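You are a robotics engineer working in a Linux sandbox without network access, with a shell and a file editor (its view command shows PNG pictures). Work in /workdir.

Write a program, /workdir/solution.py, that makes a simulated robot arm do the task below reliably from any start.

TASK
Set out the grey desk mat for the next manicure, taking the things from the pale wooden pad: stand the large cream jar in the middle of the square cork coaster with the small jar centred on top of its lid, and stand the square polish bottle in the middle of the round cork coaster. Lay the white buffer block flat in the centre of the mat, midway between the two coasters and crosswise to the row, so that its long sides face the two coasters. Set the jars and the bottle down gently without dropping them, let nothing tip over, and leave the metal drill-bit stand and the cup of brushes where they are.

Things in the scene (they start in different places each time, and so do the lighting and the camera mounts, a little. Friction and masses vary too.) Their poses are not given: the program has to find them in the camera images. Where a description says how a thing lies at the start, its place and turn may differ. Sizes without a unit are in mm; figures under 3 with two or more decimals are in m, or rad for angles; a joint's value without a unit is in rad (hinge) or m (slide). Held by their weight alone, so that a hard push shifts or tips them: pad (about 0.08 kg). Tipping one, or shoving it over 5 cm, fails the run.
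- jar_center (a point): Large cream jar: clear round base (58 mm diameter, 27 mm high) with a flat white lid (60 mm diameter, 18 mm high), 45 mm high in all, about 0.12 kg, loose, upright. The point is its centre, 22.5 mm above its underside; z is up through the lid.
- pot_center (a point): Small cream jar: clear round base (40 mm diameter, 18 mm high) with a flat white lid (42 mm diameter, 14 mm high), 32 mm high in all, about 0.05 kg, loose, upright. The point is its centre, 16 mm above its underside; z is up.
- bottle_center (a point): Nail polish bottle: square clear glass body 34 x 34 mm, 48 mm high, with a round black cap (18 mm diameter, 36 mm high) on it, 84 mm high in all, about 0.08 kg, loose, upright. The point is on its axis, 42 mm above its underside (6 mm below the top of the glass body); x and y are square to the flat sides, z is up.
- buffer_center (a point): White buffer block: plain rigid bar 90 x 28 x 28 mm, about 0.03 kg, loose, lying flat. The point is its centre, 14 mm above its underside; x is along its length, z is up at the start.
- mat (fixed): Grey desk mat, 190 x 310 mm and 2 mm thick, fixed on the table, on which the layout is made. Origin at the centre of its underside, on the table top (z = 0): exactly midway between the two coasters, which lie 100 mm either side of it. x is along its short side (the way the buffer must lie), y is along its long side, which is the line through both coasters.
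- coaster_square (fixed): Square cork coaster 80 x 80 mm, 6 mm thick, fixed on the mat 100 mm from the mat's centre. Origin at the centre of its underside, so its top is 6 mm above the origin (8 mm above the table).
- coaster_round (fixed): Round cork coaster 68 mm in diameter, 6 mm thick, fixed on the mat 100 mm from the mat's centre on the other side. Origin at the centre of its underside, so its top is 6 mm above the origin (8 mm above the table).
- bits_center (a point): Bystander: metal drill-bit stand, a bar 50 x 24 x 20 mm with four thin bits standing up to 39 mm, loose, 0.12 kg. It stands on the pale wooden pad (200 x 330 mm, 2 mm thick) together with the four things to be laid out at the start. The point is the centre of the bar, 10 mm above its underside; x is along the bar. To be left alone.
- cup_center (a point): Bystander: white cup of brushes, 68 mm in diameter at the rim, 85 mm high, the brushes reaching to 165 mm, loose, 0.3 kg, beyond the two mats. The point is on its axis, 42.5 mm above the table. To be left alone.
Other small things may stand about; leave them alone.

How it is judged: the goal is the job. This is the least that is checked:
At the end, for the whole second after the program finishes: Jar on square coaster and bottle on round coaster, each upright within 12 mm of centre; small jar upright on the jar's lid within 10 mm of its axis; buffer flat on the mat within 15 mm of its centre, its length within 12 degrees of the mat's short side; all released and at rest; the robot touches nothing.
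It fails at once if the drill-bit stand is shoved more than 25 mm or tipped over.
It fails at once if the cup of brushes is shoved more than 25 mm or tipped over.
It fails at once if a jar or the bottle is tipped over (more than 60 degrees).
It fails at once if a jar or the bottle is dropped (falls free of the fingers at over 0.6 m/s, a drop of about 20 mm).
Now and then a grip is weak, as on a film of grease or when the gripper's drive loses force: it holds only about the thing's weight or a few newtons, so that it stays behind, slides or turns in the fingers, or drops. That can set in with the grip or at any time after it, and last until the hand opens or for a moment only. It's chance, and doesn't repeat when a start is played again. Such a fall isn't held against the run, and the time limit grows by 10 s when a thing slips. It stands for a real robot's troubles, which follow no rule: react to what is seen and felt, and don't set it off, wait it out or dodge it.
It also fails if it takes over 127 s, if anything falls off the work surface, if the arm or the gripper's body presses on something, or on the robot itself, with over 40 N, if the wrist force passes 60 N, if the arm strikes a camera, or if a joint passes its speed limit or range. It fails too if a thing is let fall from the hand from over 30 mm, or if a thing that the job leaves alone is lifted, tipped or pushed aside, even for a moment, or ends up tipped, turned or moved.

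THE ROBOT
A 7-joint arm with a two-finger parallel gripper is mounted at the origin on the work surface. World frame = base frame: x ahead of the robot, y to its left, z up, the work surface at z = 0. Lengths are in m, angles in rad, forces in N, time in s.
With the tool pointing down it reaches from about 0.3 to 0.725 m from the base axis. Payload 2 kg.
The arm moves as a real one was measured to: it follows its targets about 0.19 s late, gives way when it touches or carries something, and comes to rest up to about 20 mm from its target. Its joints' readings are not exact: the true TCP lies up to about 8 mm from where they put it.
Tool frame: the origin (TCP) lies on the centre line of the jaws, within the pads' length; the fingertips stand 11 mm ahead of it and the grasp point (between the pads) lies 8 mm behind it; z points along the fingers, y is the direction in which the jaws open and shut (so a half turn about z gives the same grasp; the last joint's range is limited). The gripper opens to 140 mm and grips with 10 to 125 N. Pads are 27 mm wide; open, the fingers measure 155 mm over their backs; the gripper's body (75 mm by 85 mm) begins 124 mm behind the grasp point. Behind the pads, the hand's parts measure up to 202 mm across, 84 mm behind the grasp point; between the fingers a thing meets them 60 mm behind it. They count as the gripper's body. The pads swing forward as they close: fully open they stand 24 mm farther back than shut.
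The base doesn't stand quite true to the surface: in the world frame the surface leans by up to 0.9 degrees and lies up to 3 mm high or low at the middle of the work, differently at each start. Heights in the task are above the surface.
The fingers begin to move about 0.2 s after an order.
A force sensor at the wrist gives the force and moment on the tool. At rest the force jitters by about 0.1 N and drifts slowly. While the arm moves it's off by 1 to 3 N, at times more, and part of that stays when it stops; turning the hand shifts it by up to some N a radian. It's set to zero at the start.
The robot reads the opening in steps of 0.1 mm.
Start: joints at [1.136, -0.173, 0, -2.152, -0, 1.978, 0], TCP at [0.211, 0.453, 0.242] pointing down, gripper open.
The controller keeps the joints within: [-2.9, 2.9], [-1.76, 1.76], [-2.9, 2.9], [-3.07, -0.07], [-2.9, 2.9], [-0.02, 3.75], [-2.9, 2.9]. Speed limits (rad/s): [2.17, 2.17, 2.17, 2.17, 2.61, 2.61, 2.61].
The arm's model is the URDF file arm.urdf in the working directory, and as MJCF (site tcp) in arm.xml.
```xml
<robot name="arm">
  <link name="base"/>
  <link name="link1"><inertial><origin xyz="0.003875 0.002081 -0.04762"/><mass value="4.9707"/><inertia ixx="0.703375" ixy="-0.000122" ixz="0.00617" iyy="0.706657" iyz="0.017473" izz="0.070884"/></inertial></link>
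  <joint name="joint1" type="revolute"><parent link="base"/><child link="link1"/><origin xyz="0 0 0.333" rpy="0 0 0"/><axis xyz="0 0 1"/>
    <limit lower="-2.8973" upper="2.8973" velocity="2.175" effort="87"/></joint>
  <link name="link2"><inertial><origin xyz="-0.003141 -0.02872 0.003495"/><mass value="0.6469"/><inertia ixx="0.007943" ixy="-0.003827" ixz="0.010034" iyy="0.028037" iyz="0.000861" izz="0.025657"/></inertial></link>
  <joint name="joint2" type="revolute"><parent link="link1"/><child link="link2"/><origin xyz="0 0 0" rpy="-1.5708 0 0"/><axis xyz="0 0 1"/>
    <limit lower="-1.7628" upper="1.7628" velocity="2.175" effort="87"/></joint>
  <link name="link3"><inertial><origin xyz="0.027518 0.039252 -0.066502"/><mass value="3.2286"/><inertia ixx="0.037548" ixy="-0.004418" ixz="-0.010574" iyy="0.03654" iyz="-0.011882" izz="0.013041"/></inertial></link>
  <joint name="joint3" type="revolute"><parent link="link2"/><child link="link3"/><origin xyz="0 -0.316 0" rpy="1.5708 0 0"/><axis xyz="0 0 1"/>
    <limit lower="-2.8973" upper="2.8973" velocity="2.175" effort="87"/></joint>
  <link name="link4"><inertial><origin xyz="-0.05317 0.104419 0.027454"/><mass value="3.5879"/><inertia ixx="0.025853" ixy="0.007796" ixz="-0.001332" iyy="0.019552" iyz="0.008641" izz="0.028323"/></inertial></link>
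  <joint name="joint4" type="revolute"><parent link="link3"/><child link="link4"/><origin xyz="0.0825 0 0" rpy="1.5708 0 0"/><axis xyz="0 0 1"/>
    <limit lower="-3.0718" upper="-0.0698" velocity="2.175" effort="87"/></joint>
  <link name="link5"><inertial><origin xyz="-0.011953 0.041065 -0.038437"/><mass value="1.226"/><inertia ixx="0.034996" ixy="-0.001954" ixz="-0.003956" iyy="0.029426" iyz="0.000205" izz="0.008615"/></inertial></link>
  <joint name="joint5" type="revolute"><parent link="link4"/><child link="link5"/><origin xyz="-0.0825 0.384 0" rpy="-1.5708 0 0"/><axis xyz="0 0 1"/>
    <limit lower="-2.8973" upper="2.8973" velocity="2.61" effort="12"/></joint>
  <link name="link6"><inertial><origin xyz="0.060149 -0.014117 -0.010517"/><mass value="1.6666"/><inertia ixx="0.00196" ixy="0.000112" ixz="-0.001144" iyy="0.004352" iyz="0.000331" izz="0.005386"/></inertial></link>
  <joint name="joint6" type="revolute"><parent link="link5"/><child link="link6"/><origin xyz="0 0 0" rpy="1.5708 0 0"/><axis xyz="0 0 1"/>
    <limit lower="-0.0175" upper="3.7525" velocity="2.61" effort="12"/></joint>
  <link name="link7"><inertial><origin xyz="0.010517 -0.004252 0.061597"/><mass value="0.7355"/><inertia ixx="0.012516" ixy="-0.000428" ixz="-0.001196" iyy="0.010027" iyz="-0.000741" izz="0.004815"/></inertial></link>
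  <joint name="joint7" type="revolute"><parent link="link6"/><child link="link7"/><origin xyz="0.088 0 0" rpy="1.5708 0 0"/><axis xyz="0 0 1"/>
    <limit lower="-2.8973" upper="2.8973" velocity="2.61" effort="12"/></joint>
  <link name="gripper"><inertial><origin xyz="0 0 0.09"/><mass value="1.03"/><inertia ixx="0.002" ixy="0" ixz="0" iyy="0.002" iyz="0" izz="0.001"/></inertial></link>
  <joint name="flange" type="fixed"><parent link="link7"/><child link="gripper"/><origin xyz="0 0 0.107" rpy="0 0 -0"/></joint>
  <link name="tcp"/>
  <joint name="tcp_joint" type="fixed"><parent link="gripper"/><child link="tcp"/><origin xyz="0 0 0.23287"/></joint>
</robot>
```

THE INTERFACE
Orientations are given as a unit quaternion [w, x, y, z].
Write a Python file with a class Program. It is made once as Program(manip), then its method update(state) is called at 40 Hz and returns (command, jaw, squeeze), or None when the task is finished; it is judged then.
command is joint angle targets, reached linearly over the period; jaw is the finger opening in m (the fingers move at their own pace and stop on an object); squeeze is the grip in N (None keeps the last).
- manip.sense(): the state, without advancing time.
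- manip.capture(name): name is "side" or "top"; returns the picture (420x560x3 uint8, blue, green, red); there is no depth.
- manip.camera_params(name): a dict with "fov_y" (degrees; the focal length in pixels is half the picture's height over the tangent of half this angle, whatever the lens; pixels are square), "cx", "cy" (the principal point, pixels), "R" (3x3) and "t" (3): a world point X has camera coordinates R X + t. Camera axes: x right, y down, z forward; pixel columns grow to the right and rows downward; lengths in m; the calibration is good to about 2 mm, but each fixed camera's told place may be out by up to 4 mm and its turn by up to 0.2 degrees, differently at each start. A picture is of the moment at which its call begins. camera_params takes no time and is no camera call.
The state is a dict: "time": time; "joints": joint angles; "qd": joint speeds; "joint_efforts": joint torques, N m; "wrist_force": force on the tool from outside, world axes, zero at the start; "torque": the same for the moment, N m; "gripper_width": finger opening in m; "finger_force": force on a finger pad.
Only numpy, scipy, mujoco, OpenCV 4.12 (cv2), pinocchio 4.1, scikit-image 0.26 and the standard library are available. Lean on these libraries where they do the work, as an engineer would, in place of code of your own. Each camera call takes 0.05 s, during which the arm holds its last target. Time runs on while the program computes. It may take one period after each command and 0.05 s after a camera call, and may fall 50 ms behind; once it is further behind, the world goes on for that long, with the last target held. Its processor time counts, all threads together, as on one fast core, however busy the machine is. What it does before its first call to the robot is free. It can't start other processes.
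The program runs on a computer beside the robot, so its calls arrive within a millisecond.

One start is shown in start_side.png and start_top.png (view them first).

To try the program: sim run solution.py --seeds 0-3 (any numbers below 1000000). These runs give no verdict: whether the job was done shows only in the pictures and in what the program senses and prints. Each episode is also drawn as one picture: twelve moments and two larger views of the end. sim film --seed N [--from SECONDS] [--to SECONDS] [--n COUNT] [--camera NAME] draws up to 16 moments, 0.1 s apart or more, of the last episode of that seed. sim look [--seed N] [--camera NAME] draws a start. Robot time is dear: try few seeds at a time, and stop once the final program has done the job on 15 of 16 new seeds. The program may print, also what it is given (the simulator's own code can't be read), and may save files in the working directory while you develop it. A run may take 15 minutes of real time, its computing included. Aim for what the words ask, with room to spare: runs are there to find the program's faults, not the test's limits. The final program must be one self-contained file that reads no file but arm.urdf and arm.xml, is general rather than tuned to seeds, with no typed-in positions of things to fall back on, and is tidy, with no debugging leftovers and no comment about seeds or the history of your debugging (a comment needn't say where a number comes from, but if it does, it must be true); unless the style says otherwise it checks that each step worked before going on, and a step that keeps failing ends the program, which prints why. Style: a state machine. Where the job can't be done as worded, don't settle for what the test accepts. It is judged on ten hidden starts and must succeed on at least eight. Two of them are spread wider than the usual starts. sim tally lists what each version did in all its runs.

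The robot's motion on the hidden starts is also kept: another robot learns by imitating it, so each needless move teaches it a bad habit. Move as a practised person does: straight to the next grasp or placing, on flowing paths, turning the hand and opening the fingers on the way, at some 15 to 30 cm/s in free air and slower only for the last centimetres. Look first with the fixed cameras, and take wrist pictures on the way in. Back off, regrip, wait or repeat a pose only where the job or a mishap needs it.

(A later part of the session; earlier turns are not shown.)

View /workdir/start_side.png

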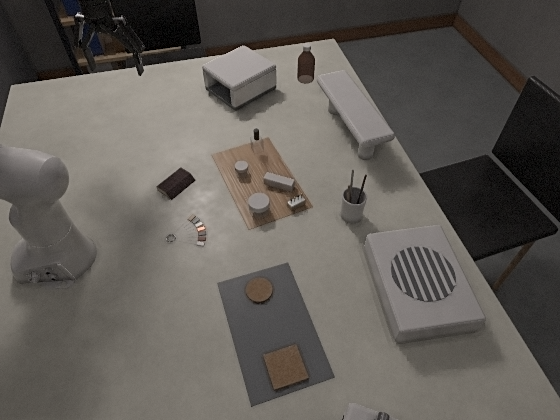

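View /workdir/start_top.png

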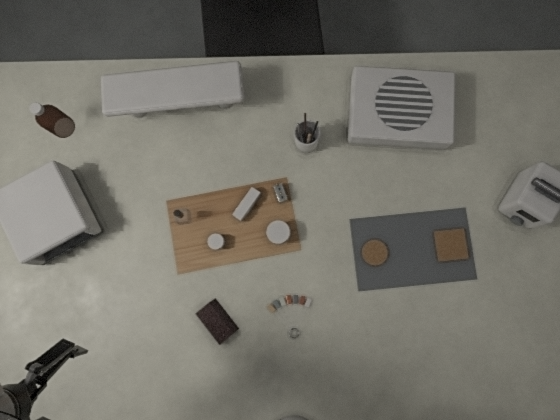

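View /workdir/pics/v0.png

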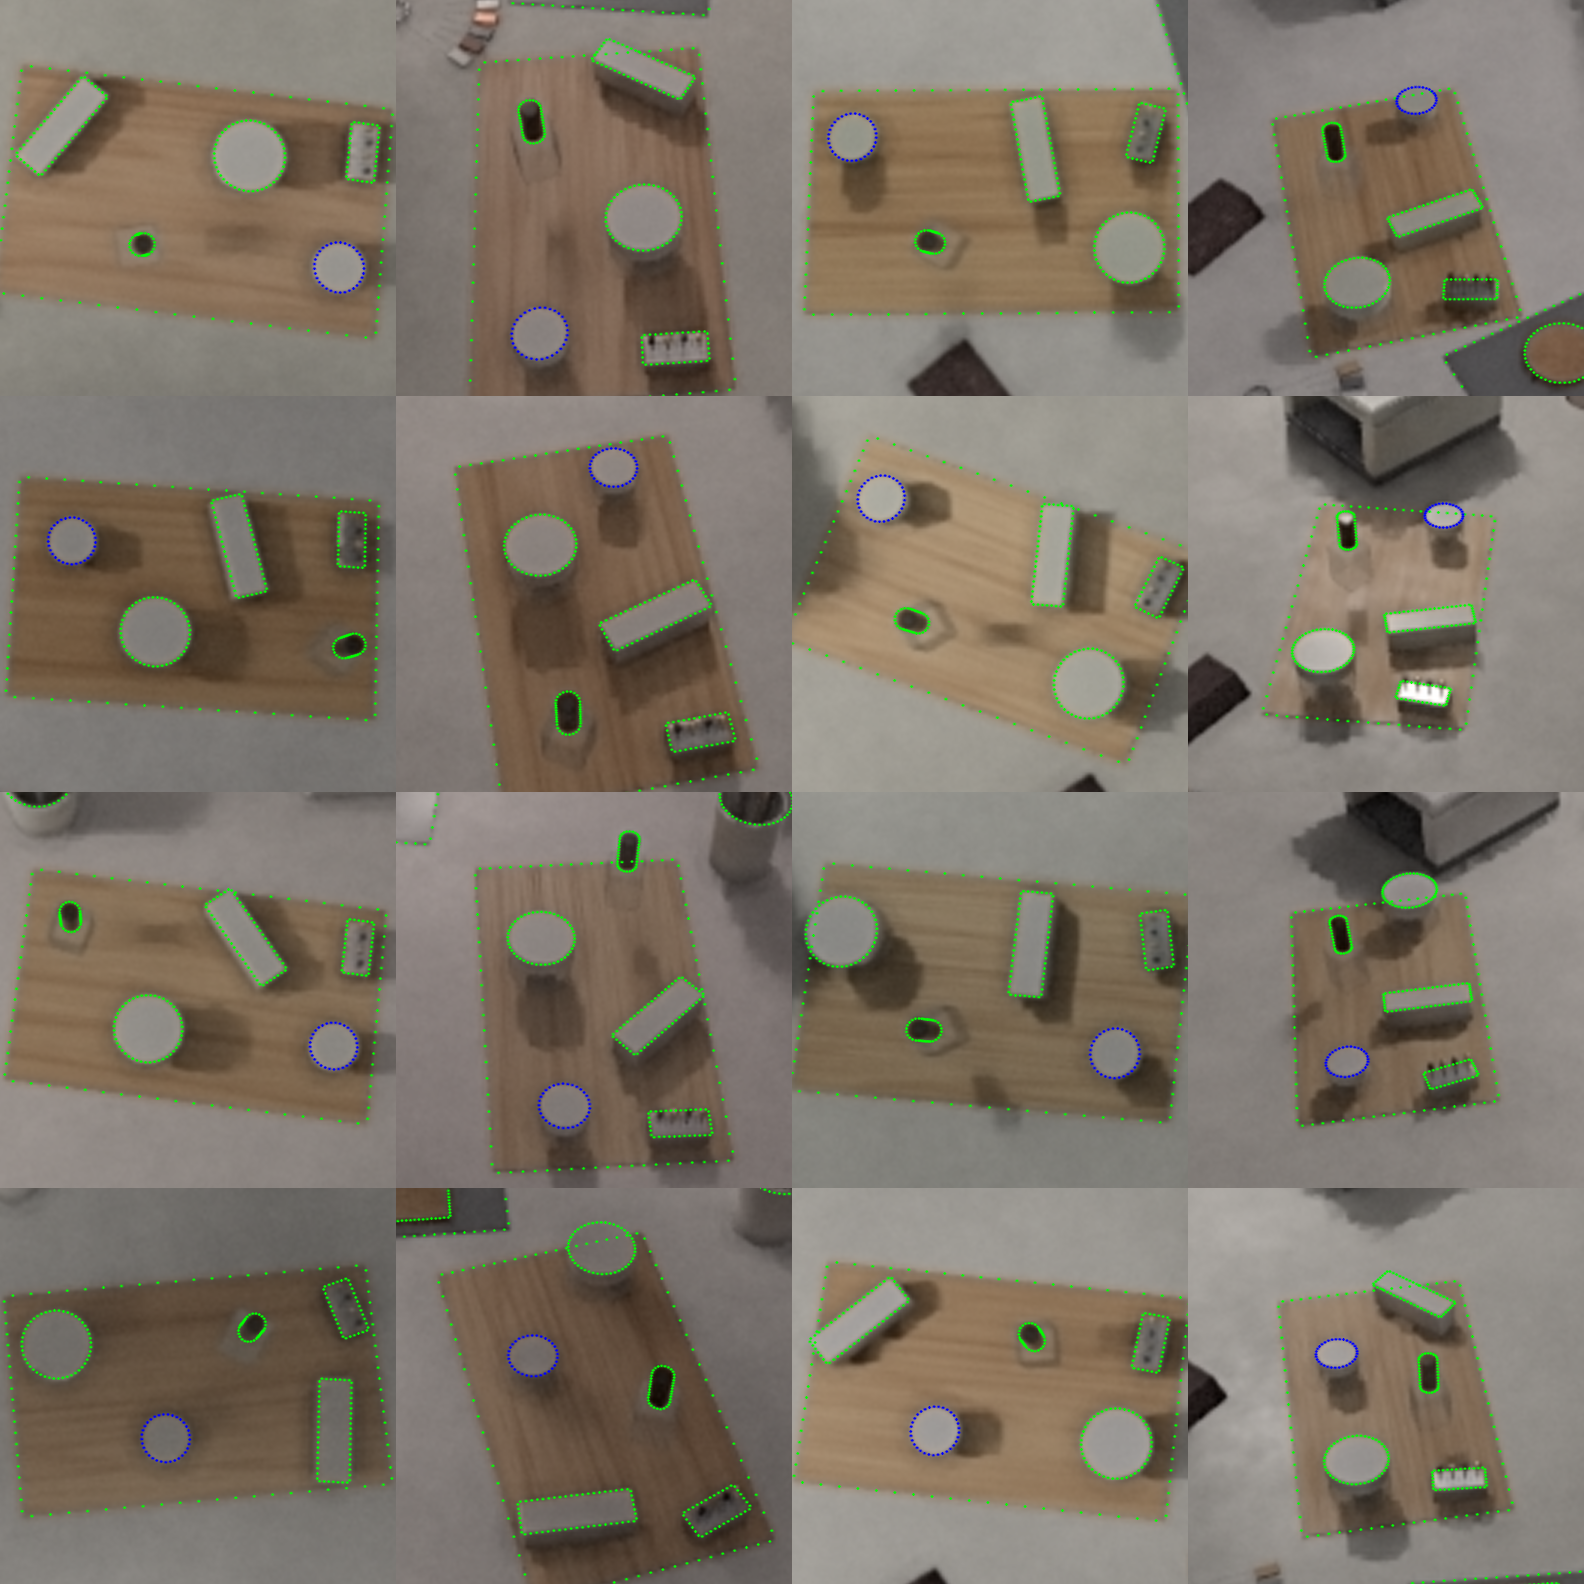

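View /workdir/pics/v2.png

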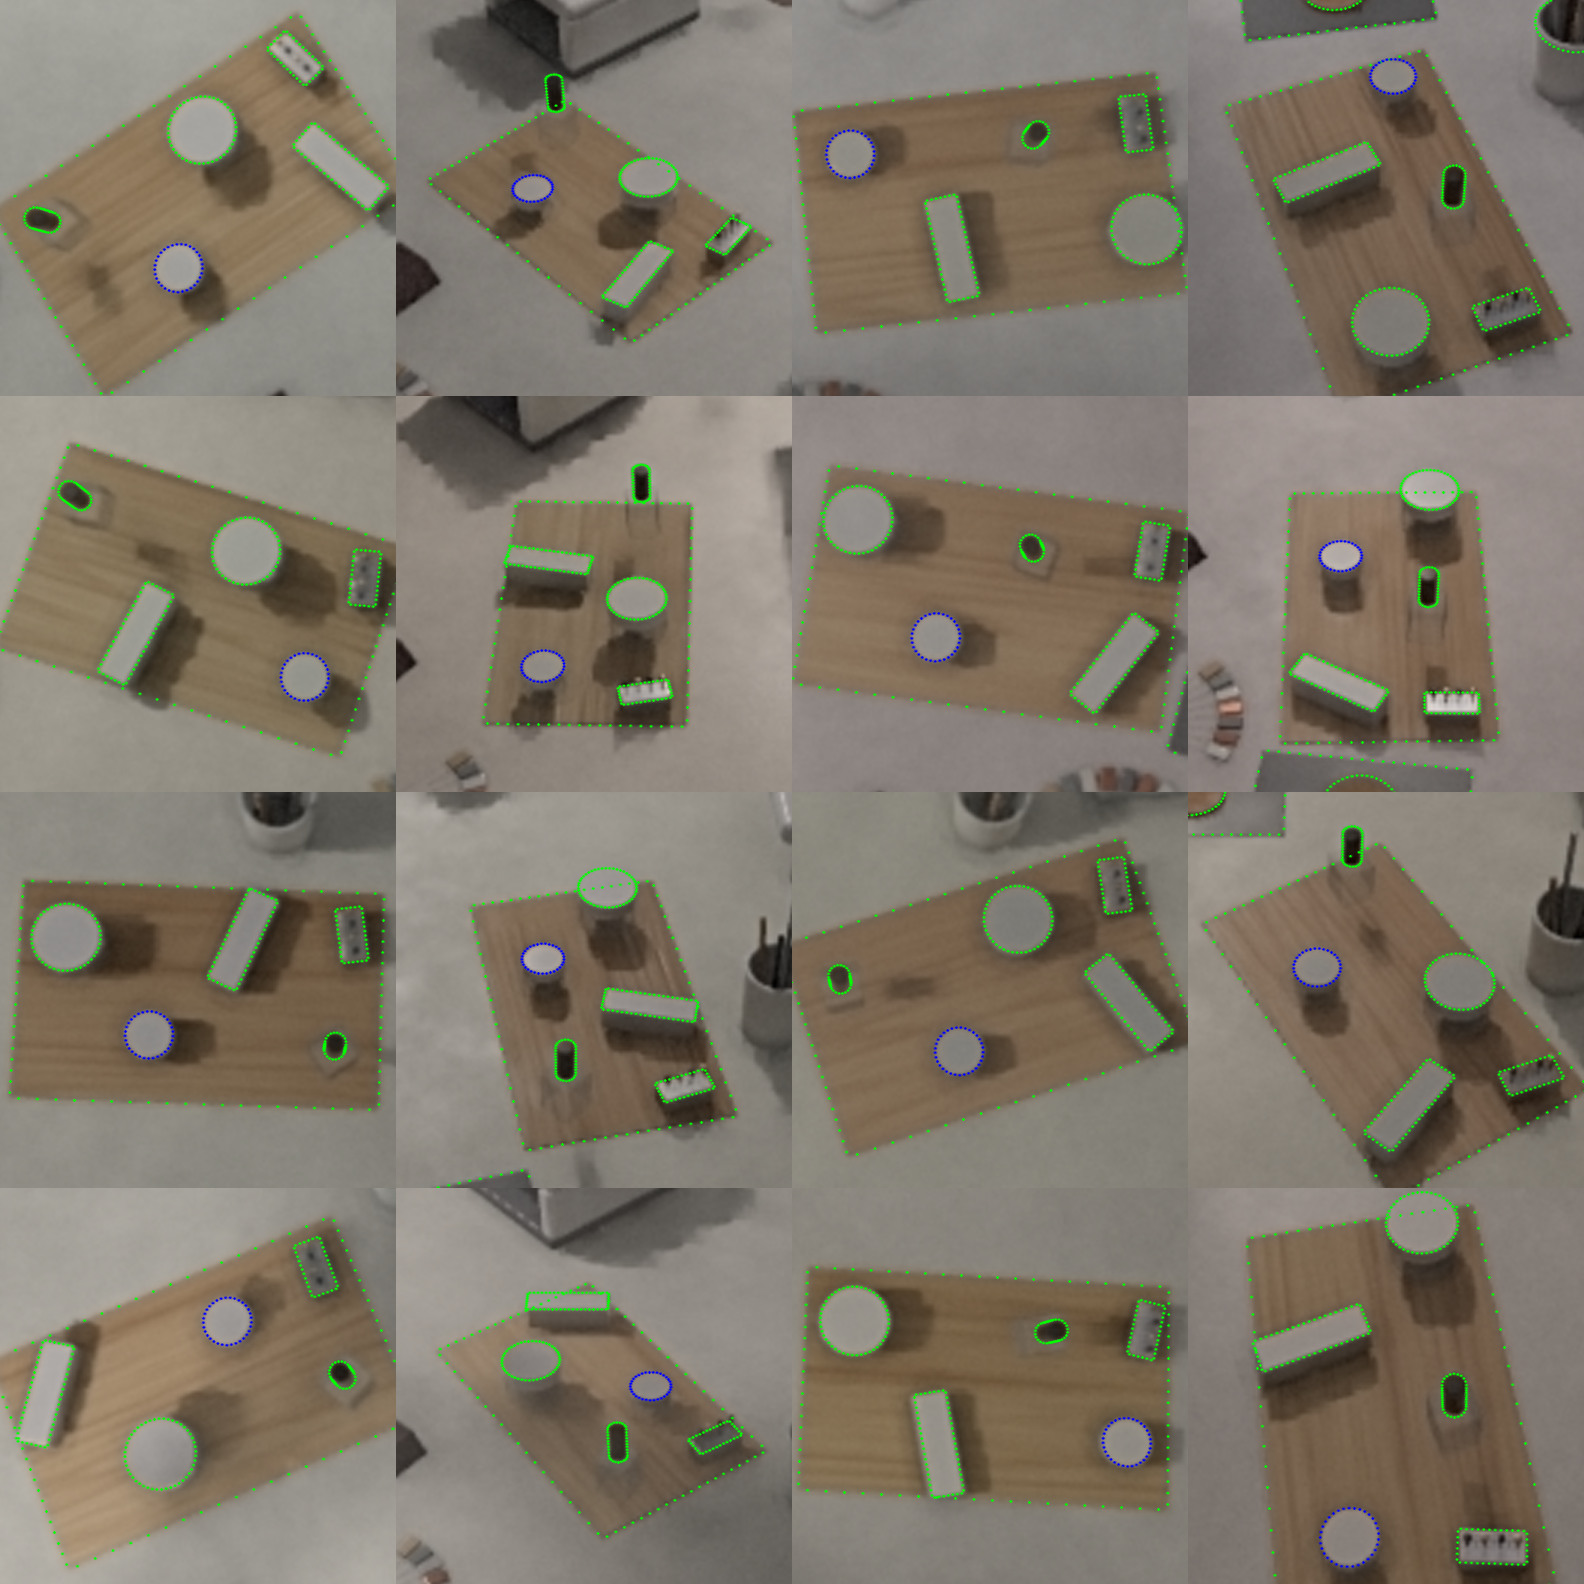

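```bash
cd /workdir; python - <<'E'
import re
s=open('dev/p2_vision.py').read()
s=s.replace('''        self.dbg = maps.max()
        if maps.max() > 0.25 and self.refine(name, pictures):''','''        self.dbg = maps.max()
        if maps.max() > 0.25 and (name not in TO_MOVE or self.refine(name, pictures)):''')
s=s.replace('''        return pixels, normals / np.linalg.norm(normals, axis=1, keepdims=True)''','''        normals /= np.linalg.norm(normals, axis=1, keepdims=True)
        return pixels, normals''')
s=s.replace('''        steps = offsets[None, :, None] * normals[:, None, :] + pixels[:, None, :]
''','''        offsets = offsets - 0.35 * edges.dark       # blur makes dark things look smaller
        steps = offsets[None, :, None] * normals[:, None, :] + pixels[:, None, :]
''')
open('dev/p2_vision.py','w').write(s)
s=open('dev/p0_head.py').read()
s=s.replace("Prism.cylinder(0.068, 0.0, 0.085)","Prism.cylinder(0.064, 0.0, 0.085)")
open('dev/p0_head.py','w').write(s)
E
cat > dev/th.py <<'E'
exec(open('dev/tv.py').read().split("if __name__")[0])
from scipy.optimize import least_squares
for s in range(24):
    P=load(s); S=Survey(kin); S.find_scene(P); 
    g=P[0].image.mean(2); xs=np.r_[10:550:10]; G=np.diff(cv2.blur(g,(5,1))[30:85],axis=0)[:,xs]; i=G.argmax(0).clip(1,52); k=np.arange(len(xs))
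    y=i+.5*(G[i+1,k]-G[i-1,k])/(2*G[i,k]-G[i-1,k]-G[i+1,k]); u=(xs-290)/280
    r=least_squares(lambda c:np.polyval(c,u)-y,[0,0,np.median(y)],loss='cauchy',f_scale=.3)
    print(s,'cup',S.place('cup')[:2]*1e3,round(S.dbg,2),'bow px',round(r.x[0],2))
log,pics=pickle.load(open('data/exp1.pkl','rb'))
PP=[Picture(n,im,P,st) for n,st,im,P in pics]
S=Survey(kin);S.find_scene(PP[:2]); ims=[]
for p in PP[2:]:
    if p.camera=='side': print(S.sight_robot(p),S.dbg,S.joint_error()*1e3)
for p in PP[2:]:
  for part,marks in ((kin.wrist_cap,[WRIST_CAP]),(kin.hand,finger_marks(p.opening))):
    if p.camera=='top' and part==kin.hand: continue
    fr=part(p.joints+S.joint_error()); e,_=S.edges(p,marks,fr,np.zeros((0,4))); u=S.project(p,fr[1][None])[0]; Z=4;half=35
    A=np.array([[Z,0,Z*half-Z*u[0]],[0,Z,Z*half-Z*u[1]]]); im=cv2.warpAffine(p.image*1.3,A,(2*Z*half,2*Z*half),flags=cv2.INTER_CUBIC).clip(0,255).astype('uint8')
    if len(e.points):
      for v in S.draw(e,fr,S.x)[0]@A[:,:2].T+A[:,2]: cv2.circle(im,(int(v[0]*8),int(v[1]*8)),6,(0,255,0),-1,cv2.LINE_AA,3)
    ims.append(im)
cv2.imwrite('pics/v0.png',np.vstack([np.hstack(ims[i:i+6]) for i in range(0,30,6)]))
E
python dev/th.py
```

View /workdir/pics/v0.png

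```text
0 cup [788. -24.] 0.47 bow px -0.0
1 cup [768. -14.] 0.58 bow px -0.02
2 cup [766.  54.] 0.52 bow px 0.1
3 cup [726.  52.] 0.54 bow px 0.18
4 cup [796.  28.] 0.51 bow px 0.22
5 cup [786. -12.] 0.55 bow px -0.26
6 cup [786.  -2.] 0.53 bow px 0.34
7 cup [756. -24.] 0.55 bow px 0.16
8 cup [750.  60.] 0.54 bow px 0.16
9 cup [754.   8.] 0.55 bow px 0.14
10 cup [786.  40.] 0.6 bow px 0.2
11 cup [730. -64.] 0.58 bow px 0.09
12 cup [768. -22.] 0.53 bow px 0.02
13 cup [740.   2.] 0.63 bow px 0.09
14 cup [790. -42.] 0.61 bow px 0.15
15 cup [730. -10.] 0.57 bow px 0.03
16 cup [728.  12.] 0.58 bow px 0.03
17 cup [740. -22.] 0.55 bow px 0.17
18 cup [758.  -6.] 0.61 bow px 0.2
19 cup [780. -38.] 0.6 bow px 0.28
20 cup [776.  16.] 0.52 bow px 0.22
21 cup [782. -98.] 0.57 bow px 0.17
22 cup [732.  56.] 0.55 bow px 0.2
23 cup [758.  42.] 0.56 bow px 0.18
True (np.float32(0.646894), array([[-1.5, -0.5]])) [ 1.7  0.9  1.7 -1.7 -0.5 -1.  -1.3]
True (np.float32(0.74635696), array([[ 0.5, -1. ]])) [ 1.7  1.1  1.8 -1.8 -0.5 -1.  -1.3]
True (np.float32(0.73147815), array([[ 0., -1.]])) [ 1.8  1.4  2.2 -2.  -0.6 -1.  -1.4]
True (np.float32(0.67697227), array([[ 1., -1.]])) [ 1.9  1.4  2.2 -2.  -0.6 -1.  -1.5]
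True (np.float32(0.9601173), array([[0., 0.]])) [ 1.8  1.3  2.1 -2.  -0.5 -1.1 -1.4]
True (np.float32(0.882038), array([[-0.5, -0.5]])) [ 1.7  1.2  2.  -1.9 -0.4 -1.2 -1.3]
True (np.float32(0.8503722), array([[0., 0.]])) [ 1.8  1.8  2.3 -1.9 -0.5 -0.6 -1.1]
True (np.float32(0.6672589), array([[ 0.5, -1. ]])) [ 3.1  2.4  3.2 -2.7  0.8 -1.4 -1.2]
True (np.float32(0.9593133), array([[ 0. , -0.5]])) [ 3.2  2.6  3.2 -2.5  0.6 -1.6 -1.5]
True (np.float32(0.96635866), array([[ 0. , -1.5]])) [ 3.4  3.4  3.1 -2.2  1.1 -1.2 -1.4]
```

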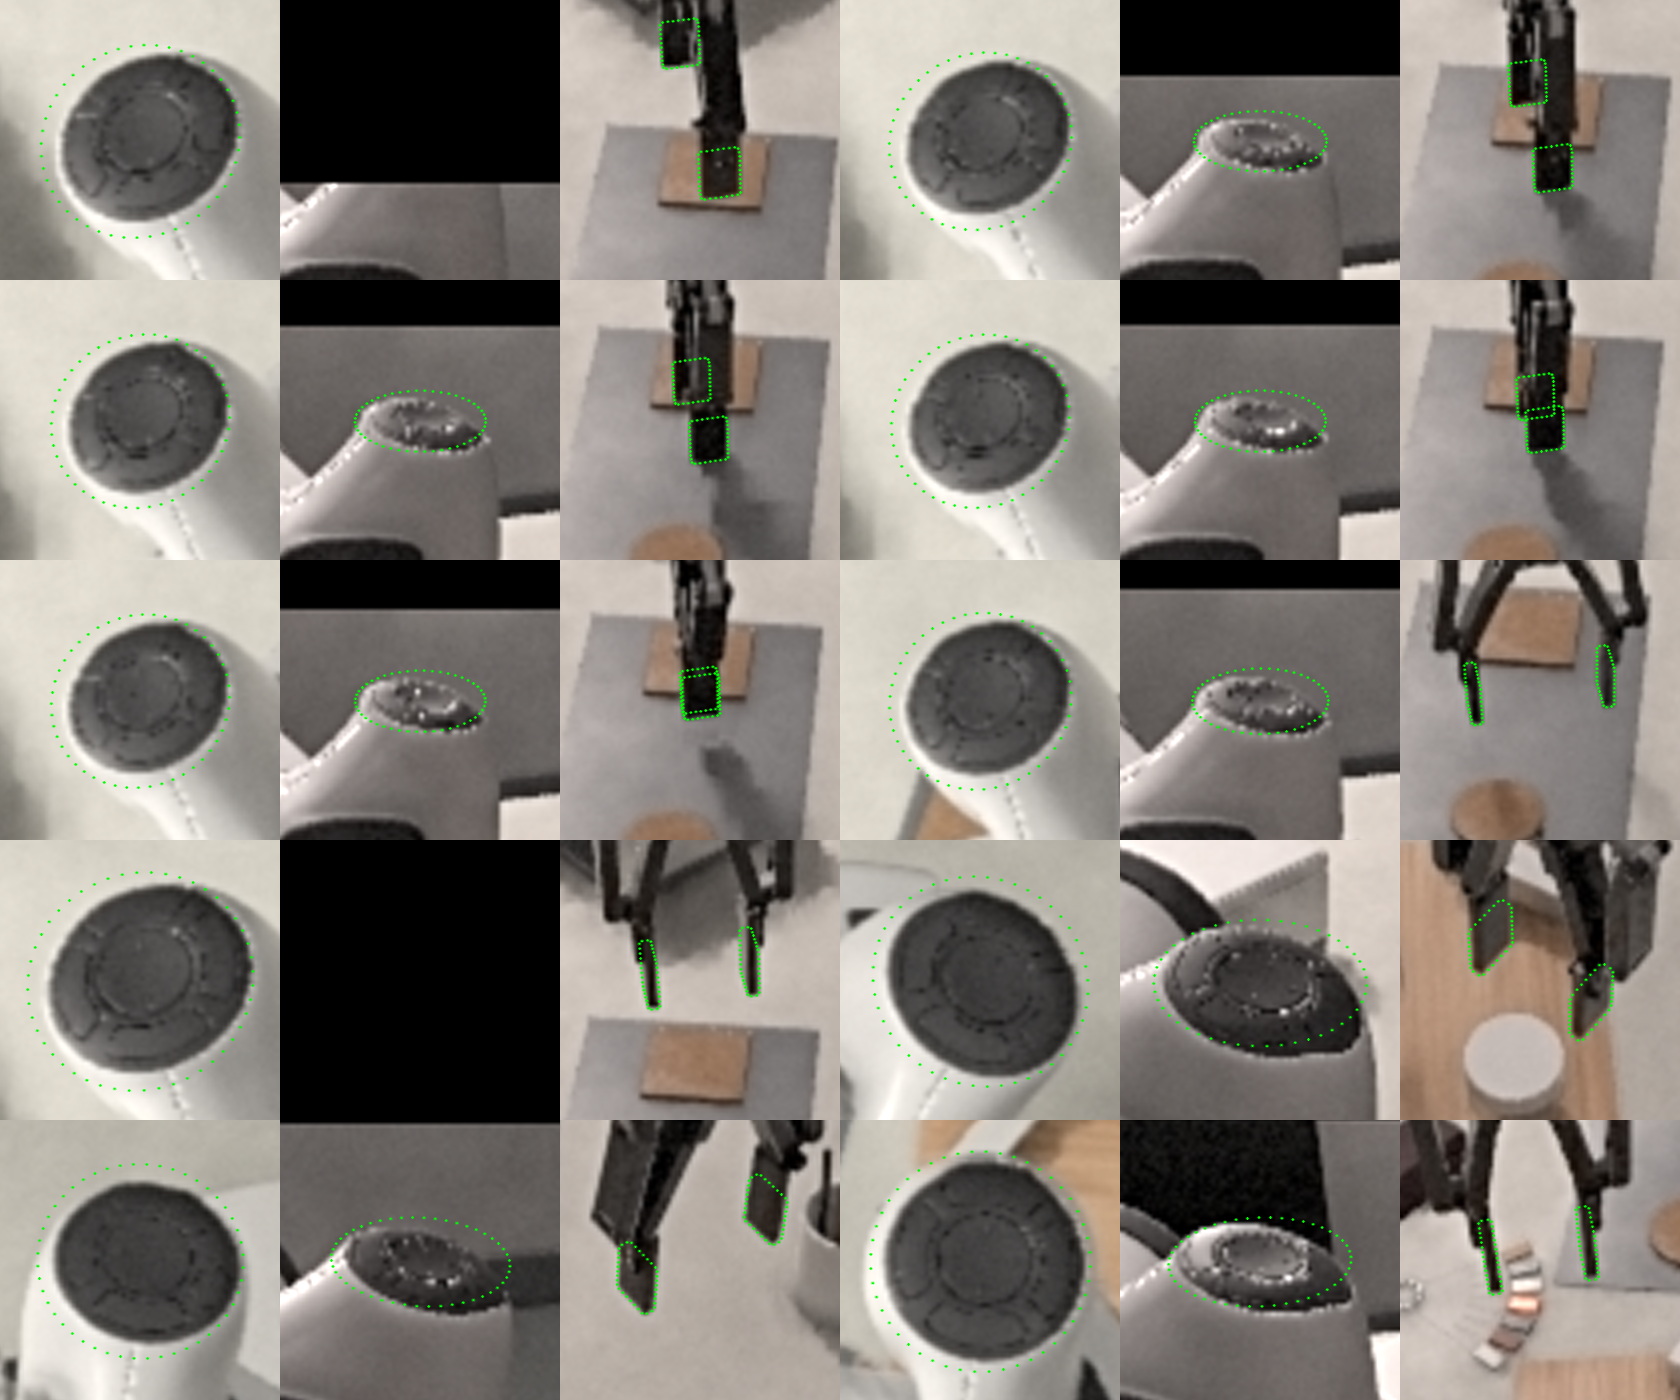

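```bash
cd /workdir; cat > dev/calib.py <<'E'
# fits the wrist cap's geometry and a fingertip correction, run after run
exec(open('dev/tv.py').read().split("if __name__")[0])
np.set_printoptions(precision=2)
class Cal(Survey):
    def __init__(s,kin,m,C):
        super().__init__(kin); n=len(s.x); s.slot['cal']=np.arange(n,n+len(m)); s.x=np.r_[s.x,m]
        from scipy.linalg import block_diag; s.cov=block_diag(s.cov,C); s.cur=None
    def fit(s,views,frame_of,slots,*a,**k):
        if slots==('joints',):
            top=views[0].picture.camera=='top'
            def f(x):
                R,p=frame_of(x); c=x[s.slot['cal']]
                if top: return R@Rotation.from_rotvec([0,c[3],0]).as_matrix()@np.diag([1+c[4],1+c[5],1]),p+R@c[:3]
                return R,p+R[:,2]*c[6]
            return super().fit(views,f,('joints','cal'),(3,2,1.5,1.5),.4,**k)
        return super().fit(views,frame_of,slots,*a,**k)
m=np.zeros(7);C=np.diag(np.array([.004,.001,.006,.1,.05,.05,.002])**2)
for fn in sys.argv[1:]:
    d=pickle.load(open(fn,'rb')); PP=[Picture(n,im,P,st) for n,st,im,P in d[1]]
    S=Cal(kin,m,C); S.find_scene(PP[:2]); ok=[int(S.sight_robot(p)) for p in PP[2:]]
    i=S.slot['cal']; m=S.x[i];C=S.cov[np.ix_(i,i)]; print(fn,sum(ok),len(ok),m*1e3,np.sqrt(np.diag(C))*1e3,S.joint_error()*1e3)
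E
sed -i 's/Prism.cylinder(0.075, 0.0, 0.0, dark=True)/Prism.cylinder(0.067, 0.0, 0.0, dark=True)/; s/^WRIST_CAP_TILT = 0.0/WRIST_CAP_TILT = 0.2/; s/\[0.0, 0.0, 0.075\]/[0.001, 0.0, 0.072]/' dev/p0_head.py; python dev/calib.py data/exp1.pkl
```

```text
data/exp1.pkl 20 20 [-0.71 -0.88  0.18 12.6  63.41 26.94 -0.02] [ 1.42  0.75  2.   23.59 14.61  4.61  1.46] [ 1.05  2.37  3.58 -3.42  3.39 -1.71 -1.97]
```

```bash
cd /workdir; sed -i 's/Prism.cylinder(0.067, 0.0, 0.0, dark=True)/Prism.cylinder(0.069, 0.0, 0.0, dark=True)/; s/\[0.001, 0.0, 0.072\]/[0.0003, 0.0, 0.072]/' dev/p0_head.py
cat > dev/p1_motion.py <<'E'
class Servo:
    """Offsets the joint targets by what the arm's springs need to follow the wanted motion."""

    LEAD = 0.09             # from a command to its effect
    TOOL_STIFFNESS = np.array([400.0] * 3 + [15.0] * 3)
    TOOL_DAMPING = np.array([37.0] * 3 + [2.0] * 3)
    JOINT_STIFFNESS = np.diag([40.0, 30.0, 50.0, 25.0, 35.0, 25.0, 10.0])
    JOINT_DAMPING = np.diag([4.5, 6.0, 5.0, 5.0, 3.0, 2.0, 1.0])
    FRICTION = 0.8 * np.array([0.75, 1.17, 0.85, 0.78, 0.7, 0.74, 0.33])
    GAIN, RATE_GAIN, SUM_GAIN = 0.5, 0.3, 2.5
    UNSTICK, CREEP = 3.0, 0.02

    def __init__(self, kinematics, state):
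        self.kin = kinematics
        self.history = deque([(state["time"] - PERIOD, np.array(state["joints"]), np.zeros(7))],
                             maxlen=12)
        self.load = np.zeros(7)
        self.drag = np.zeros(7)

    def command(self, q, state, learn):
        """Joint targets that bring the joints to q, LEAD from now."""
        now = state["time"]
        then, last_q, last_qd = self.history[-1]
        dt = max(now - then, PERIOD)
        qd = (q - last_q) / dt
        qdd = (qd - last_qd) / dt
        self.history.append((now, q, qd))
        times, qs, qds = (np.array(column) for column in zip(*self.history))
        due, due_speed = (np.array([np.interp(now - self.LEAD, times, c) for c in rows.T])
                          for rows in (qs, qds))
        error = due - state["joints"]

        jac = self.kin.jacobian(q)
        stiffness = jac.T * self.TOOL_STIFFNESS @ jac + self.JOINT_STIFFNESS
        damping = jac.T * self.TOOL_DAMPING @ jac + self.JOINT_DAMPING
        if learn:
            self.load = np.clip(self.load + self.SUM_GAIN * PERIOD * stiffness @ error, -3.0, 3.0)
        self.drag += 0.6 * (self.FRICTION * np.tanh((qd + self.UNSTICK * error) / self.CREEP)
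                            - self.drag)
        torque = (self.kin.inertia_torque(q, qdd) + self.drag + self.load
                  + damping @ (qd + qdd * PERIOD / 2 + self.RATE_GAIN * (due_speed - state["qd"])))
        return q + self.GAIN * error + np.linalg.solve(stiffness, torque)


def hand_posts(opening, held=None):
    """Rows (x, y, radius, underside above the TCP) of posts that cover the hand and its load."""
    half = opening / 2
    rows = [[0.0, 0.0, 0.045, 0.079], [0.0, 0.0, 0.060, 0.160]]
    for side in (-1, 1):
        rows += [[-0.007, side * (half + 0.004), 0.008, 0.0],
                 [0.007, side * (half + 0.004), 0.008, 0.0],
                 [0.0, side * (half + 0.012), 0.020, 0.055],
                 [0.0, side * max(half + 0.012, 0.045), 0.022, 0.100]]
    if held:
        rows += [[along, 0.0, held.radius, -held.grip_height] for along in held.spine()]
    return np.array(rows) - [0, 0, 0, fingertip_drop(opening)]


def gaps(posts, xy, yaws, obstacles):
    """Level gaps, indexed [pose, post, obstacle], and the posts' places."""
    offsets = (posts[:, 0] + 1j * posts[:, 1]) * np.exp(1j * yaws)[:, None]
    places = np.stack([offsets.real, offsets.imag], axis=-1) + np.reshape(xy, (-1, 1, 2))
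    apart = np.linalg.norm(places[:, :, None] - obstacles[:, :2], axis=-1)
    return apart - posts[:, 2, None] - obstacles[:, 2], places


class Arc:
    """A timed move between poses (x, y, z, yaw): straight up, over in a curve, straight down."""

    SPEED, ACCELERATION, TURN_RATE = 0.28, 0.7, 1.7
    TOUCH_SPEED, TOUCH_ZONE, OVERTRAVEL = 0.022, 0.005, 0.012
    MARGIN = 0.018          # kept from obstacles, sideways and upwards
    STEEPEST = 5.0          # slope that is always allowed next to either end

    def __init__(self, start, goal, rise, dip, posts, obstacles, lowest, touch=False):
        """`lowest` gives the least z of the TCP for places on the way; with `touch`
        the move ends slowly and carries on below the goal, for the caller to stop it."""
        self.goal = goal
        first, last = start + [0, 0, rise, 0], goal + [0, 0, dip, 0]
        curve = self.curve(first, last, rise > 0, dip > 0, posts, obstacles, lowest)
        end = goal - [0, 0, self.OVERTRAVEL * touch, 0]
        poses = np.vstack([np.linspace(start, first, 20), curve, np.linspace(last, end, 40)])
        self.times, self.poses = self.schedule(poses, goal[2] if touch else None)
        down = (np.abs(self.poses - goal)[:, [0, 1, 3]].max(axis=1) < 1e-4) & (
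            self.poses[:, 2] <= goal[2] + 1e-4)
        self.duration = self.times[-1]
        self.arrival = self.times[np.argmax(down)] if touch else self.duration

    def curve(self, first, last, leave_up, arrive_down, posts, obstacles, lowest):
        """The shortest of a family of Bezier curves that clears the obstacles."""
        u = np.linspace(0, 1, 161)
        basis = np.array([c * u ** k * (1 - u) ** (5 - k)
                          for k, c in enumerate((1, 5, 10, 10, 5, 1))])
        share = basis[3:].sum(axis=0)
        poses = first + share[:, None] * (last - first)
        poses[:, 3] = first[3] + (last[3] - first[3]) * ease((u - 0.1) / 0.75)

        near = gaps(posts, poses[:, :2], poses[:, 3], obstacles)[0] < self.MARGIN
        over = obstacles[:, 4] - posts[:, 3, None] + self.MARGIN
        needed = np.maximum(np.where(near, over, 0.0).max(axis=(1, 2), initial=0.0),
                            lowest(poses[:, :2]))
        for end in (first, last):
            swept = np.hypot(*(poses - end)[:, :2].T) + 0.05 * np.abs(poses[:, 3] - end[3])
            needed = np.minimum(needed, end[2] + self.STEEPEST * swept)

        level = np.hypot(*(last - first)[:2])
        least = min(0.045, 0.3 * level)
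        lifts = np.arange(0.0, 0.2, 0.012)
        a, b = (g.ravel() for g in np.meshgrid(lifts + least * leave_up,
                                               lifts + least * arrive_down))
        zs = np.c_[0 * a + first[2], first[2] + a / 2, first[2] + a,
                   last[2] + b, last[2] + b / 2, 0 * b + last[2]] @ basis
        lengths = np.hypot(np.diff(zs), level * np.diff(share)).sum(axis=1)
        poses[:, 2] = zs[np.argmin(lengths + 100 * np.maximum(needed - zs, 0).max(axis=1))]
        return poses

    def schedule(self, poses, touch_z):
        """Time the path within limits on speed, acceleration and the last joint's speed."""
        steps = np.linalg.norm(np.diff(poses, axis=0) * [1, 1, 1, 0.01], axis=1)
        along = np.r_[0.0, np.cumsum(steps + 1e-9)]
        s, ds = np.linspace(0, along[-1], 300, retstep=True)
        poses = np.column_stack([np.interp(s, along, column) for column in poses.T])
        bend = np.linalg.norm(np.gradient(np.gradient(poses[:, :3], ds, axis=0), ds, axis=0), axis=1)
        twist = np.abs(np.gradient(poses[:, 3] - np.arctan2(poses[:, 1], poses[:, 0]), ds))
        limit = np.minimum(np.sqrt(1.5 * self.ACCELERATION / (bend + 1e-6)),
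                           self.TURN_RATE / (twist + 1e-6)).clip(0.01, self.SPEED)
        to_go = s[-1] - s
        if touch_z is None:
            limit = np.minimum(limit, 0.035 + 5.0 * to_go)
        else:
            to_go = np.maximum(to_go - self.OVERTRAVEL - self.TOUCH_ZONE, 0.0)
            limit = np.minimum(limit, self.TOUCH_SPEED + 3.5 * to_go)
        limit[[0, -1]] = 0.0
        reach = 2 * self.ACCELERATION * np.abs(s[:, None] - s)
        speed = np.sqrt((limit ** 2 + reach).min(axis=1))
        times = np.r_[0.0, np.cumsum(2 * ds / (speed[1:] + speed[:-1]))]
        ticks = np.arange(-0.08, times[-1] + 0.08, 0.005)
        timed = np.column_stack([np.interp(ticks, times, column) for column in poses.T])
        return ticks - ticks[0], gaussian_filter1d(timed, 9, axis=0, mode="nearest")

    def at(self, t):
        return np.array([np.interp(t, self.times, column) for column in self.poses.T])


E
python - <<'E'
s=open('/workdir/dev/p0_head.py').read()
s=s.replace('''    grip_height: float = 0.0    # of the fingertips above its underside
''','''    grip_height: float = 0.0    # of the fingertips above its underside

    def spine(self):
        """Centres, along its length, of the discs that cover its footprint."""
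        reach = max(self.length / 2 - 0.011, 0.0)
        return np.linspace(-reach, reach, 1 + int(self.length / 0.022))
''')
open('/workdir/dev/p0_head.py','w').write(s)
s=open('/workdir/dev/p2_vision.py').read()
s=s.replace('''                reach = max(thing.length / 2 - 0.011, 0.0)
                for along in np.linspace(-reach, reach, 1 + int(thing.length / 0.022)):''','''                for along in thing.spine():''')
open('/workdir/dev/p2_vision.py','w').write(s)
E
cat > dev/ts.py <<'E'
import sys,os,time
os.environ['OPENBLAS_NUM_THREADS']='1'
sys.path.insert(0,'dev')
exec(open('dev/p0_head.py').read()+open('dev/p1_motion.py').read())
from servo_sim import Plant; from plot import plot
np.set_printoptions(precision=2,suppress=True,linewidth=170)
kin=Kinematics()
W=[(.55,.3,.02,1.1),(.5,-.2,.03,1.1),(.62,.15,.02,0.2),(.45,-.35,.06,-.5),(.42,.2,.02,0.5),(.66,-.1,.02,0.)]
def run(pl=False,**k):
    q=np.array([1.136,-.174,0,-2.155,0,1.9786,0]); P=Plant(q,**k); sv=Servo(kin,P.state()); pose=np.r_[kin.hand(q)[1],1.136]; L=[];E=[]
    for i,w in enumerate(W):
        arc=Arc(pose,np.array(w),.03*(i>0),.03,hand_posts(.08),np.zeros((0,5)),lambda xy:np.full(len(xy),.06)); t0=P.D.time; pic=[arc.duration-.9,arc.duration*.4]
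        while P.D.time-t0<arc.duration+.6:
            if pic and P.D.time-t0>pic[-1]: pic.pop(); P.step(P.c,50)
            st=P.state(); t=st['time']-t0; pose=arc.at(t); q=kin.solve(turn(pose[3]),pose[:3],q)
            c=sv.command(q,st,True); R,p=kin.hand(st['joints']); e=(p-arc.at(t-sv.LEAD)[:3])*1e3
            L.append((st['time'],e,np.degrees(R[:2,2]),np.linalg.norm(kin.jacobian(st['joints'])[:3]@st['qd']),p[2],c-q,st['qd'])); P.step(c)
            if t>arc.duration-.3: E.append(np.r_[e,np.degrees(R[:2,2])])
    if pl: plot('pics/p.png',np.array([l[0] for l in L]),[(n,[l[i+1] for l in L]) for i,n in enumerate(['e','tilt','v','z','c-q','qd'])])
    return np.sqrt(np.mean(np.square(E),0)),np.abs(E).max(0),np.abs([l[1] for l in L]).max(0)
if __name__=='__main__':
  print(run(True,mass=.16))
  base=dict(GAIN=.5,RATE_GAIN=.3,SUM_GAIN=2.5,UNSTICK=3.,CREEP=.02,LEAD=.09)
  for ch in [{},{'GAIN':1.},{'GAIN':1.,'RATE_GAIN':.6},{'RATE_GAIN':0},{'SUM_GAIN':1.5},{'SUM_GAIN':4},{'UNSTICK':6},{'UNSTICK':1.5},{'CREEP':.01},{'LEAD':.08},{'LEAD':.1}]:
    for k,v in {**base,**ch}.items(): setattr(Servo,k,v)
    r=[run(**k) for k in (dict(mass=.16),dict(mass=0,fs=.7,delay=.08),dict(mass=.2,fs=1.4,delay=.055))]
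    print(ch,*[x[0][:3] for x in r],np.max([x[1] for x in r],0),np.max([x[2] for x in r],0))
E
python dev/ts.py
```

View /workdir/pics/p.png

```text
(array([0.43, 0.6 , 0.49, 0.1 , 0.04]), array([1.07, 1.21, 1.07, 0.18, 0.08]), array([2.31, 3.37, 3.25]))
{} [0.43 0.6  0.49] [0.63 0.74 0.94] [0.81 0.65 0.87] [2.92 3.53 2.23 0.42 0.1 ] [3.5  5.14 5.59]
{'GAIN': 1.0} [0.46 0.85 0.73] [0.64 1.93 0.99] [0.56 0.6  0.9 ] [2.72 4.64 3.02 0.31 0.36] [3.64 6.85 5.2 ]
{'GAIN': 1.0, 'RATE_GAIN': 0.6} [0.49 0.71 0.56] [0.55 1.15 0.77] [0.64 0.8  0.75] [2.36 2.9  2.28 0.33 0.17] [3.83 6.46 4.47]
{'RATE_GAIN': 0} [0.48 0.7  0.62] [0.54 1.06 1.04] [0.91 0.63 1.06] [3.01 4.3  2.91 0.49 0.12] [3.37 5.38 6.29]
{'SUM_GAIN': 1.5} [0.39 0.48 0.56] [0.64 0.64 0.79] [0.67 0.98 1.2 ] [2.6  2.82 1.82 0.37 0.11] [3.15 5.35 5.11]
{'SUM_GAIN': 4} [0.41 0.59 0.57] [0.54 1.01 1.04] [0.93 0.42 0.79] [3.02 3.94 2.85 0.42 0.12] [3.62 5.23 5.37]
{'UNSTICK': 6} [0.38 0.35 0.47] [0.58 0.77 0.91] [0.77 0.6  0.83] [2.85 3.46 2.18 0.42 0.1 ] [3.5  5.23 5.47]
{'UNSTICK': 1.5} [0.51 0.65 0.52] [0.66 0.76 0.95] [0.85 0.66 0.94] [2.94 3.48 2.25 0.42 0.14] [3.51 5.21 5.72]
{'CREEP': 0.01} [0.39 0.44 0.44] [0.58 0.8  0.95] [0.79 0.6  0.79] [2.91 3.63 2.25 0.42 0.1 ] [3.48 5.13 5.42]
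{'LEAD': 0.08} [0.7  1.19 0.63] [0.91 1.19 1.44] [0.78 1.04 0.51] [4.15 4.89 2.67 0.44 0.11] [4.89 6.83 6.24]
{'LEAD': 0.1} [0.59 0.61 0.89] [0.39 0.52 0.73] [0.96 1.53 1.47] [2.42 3.19 2.12 0.41 0.1 ] [3.22 5.23 4.59]
```

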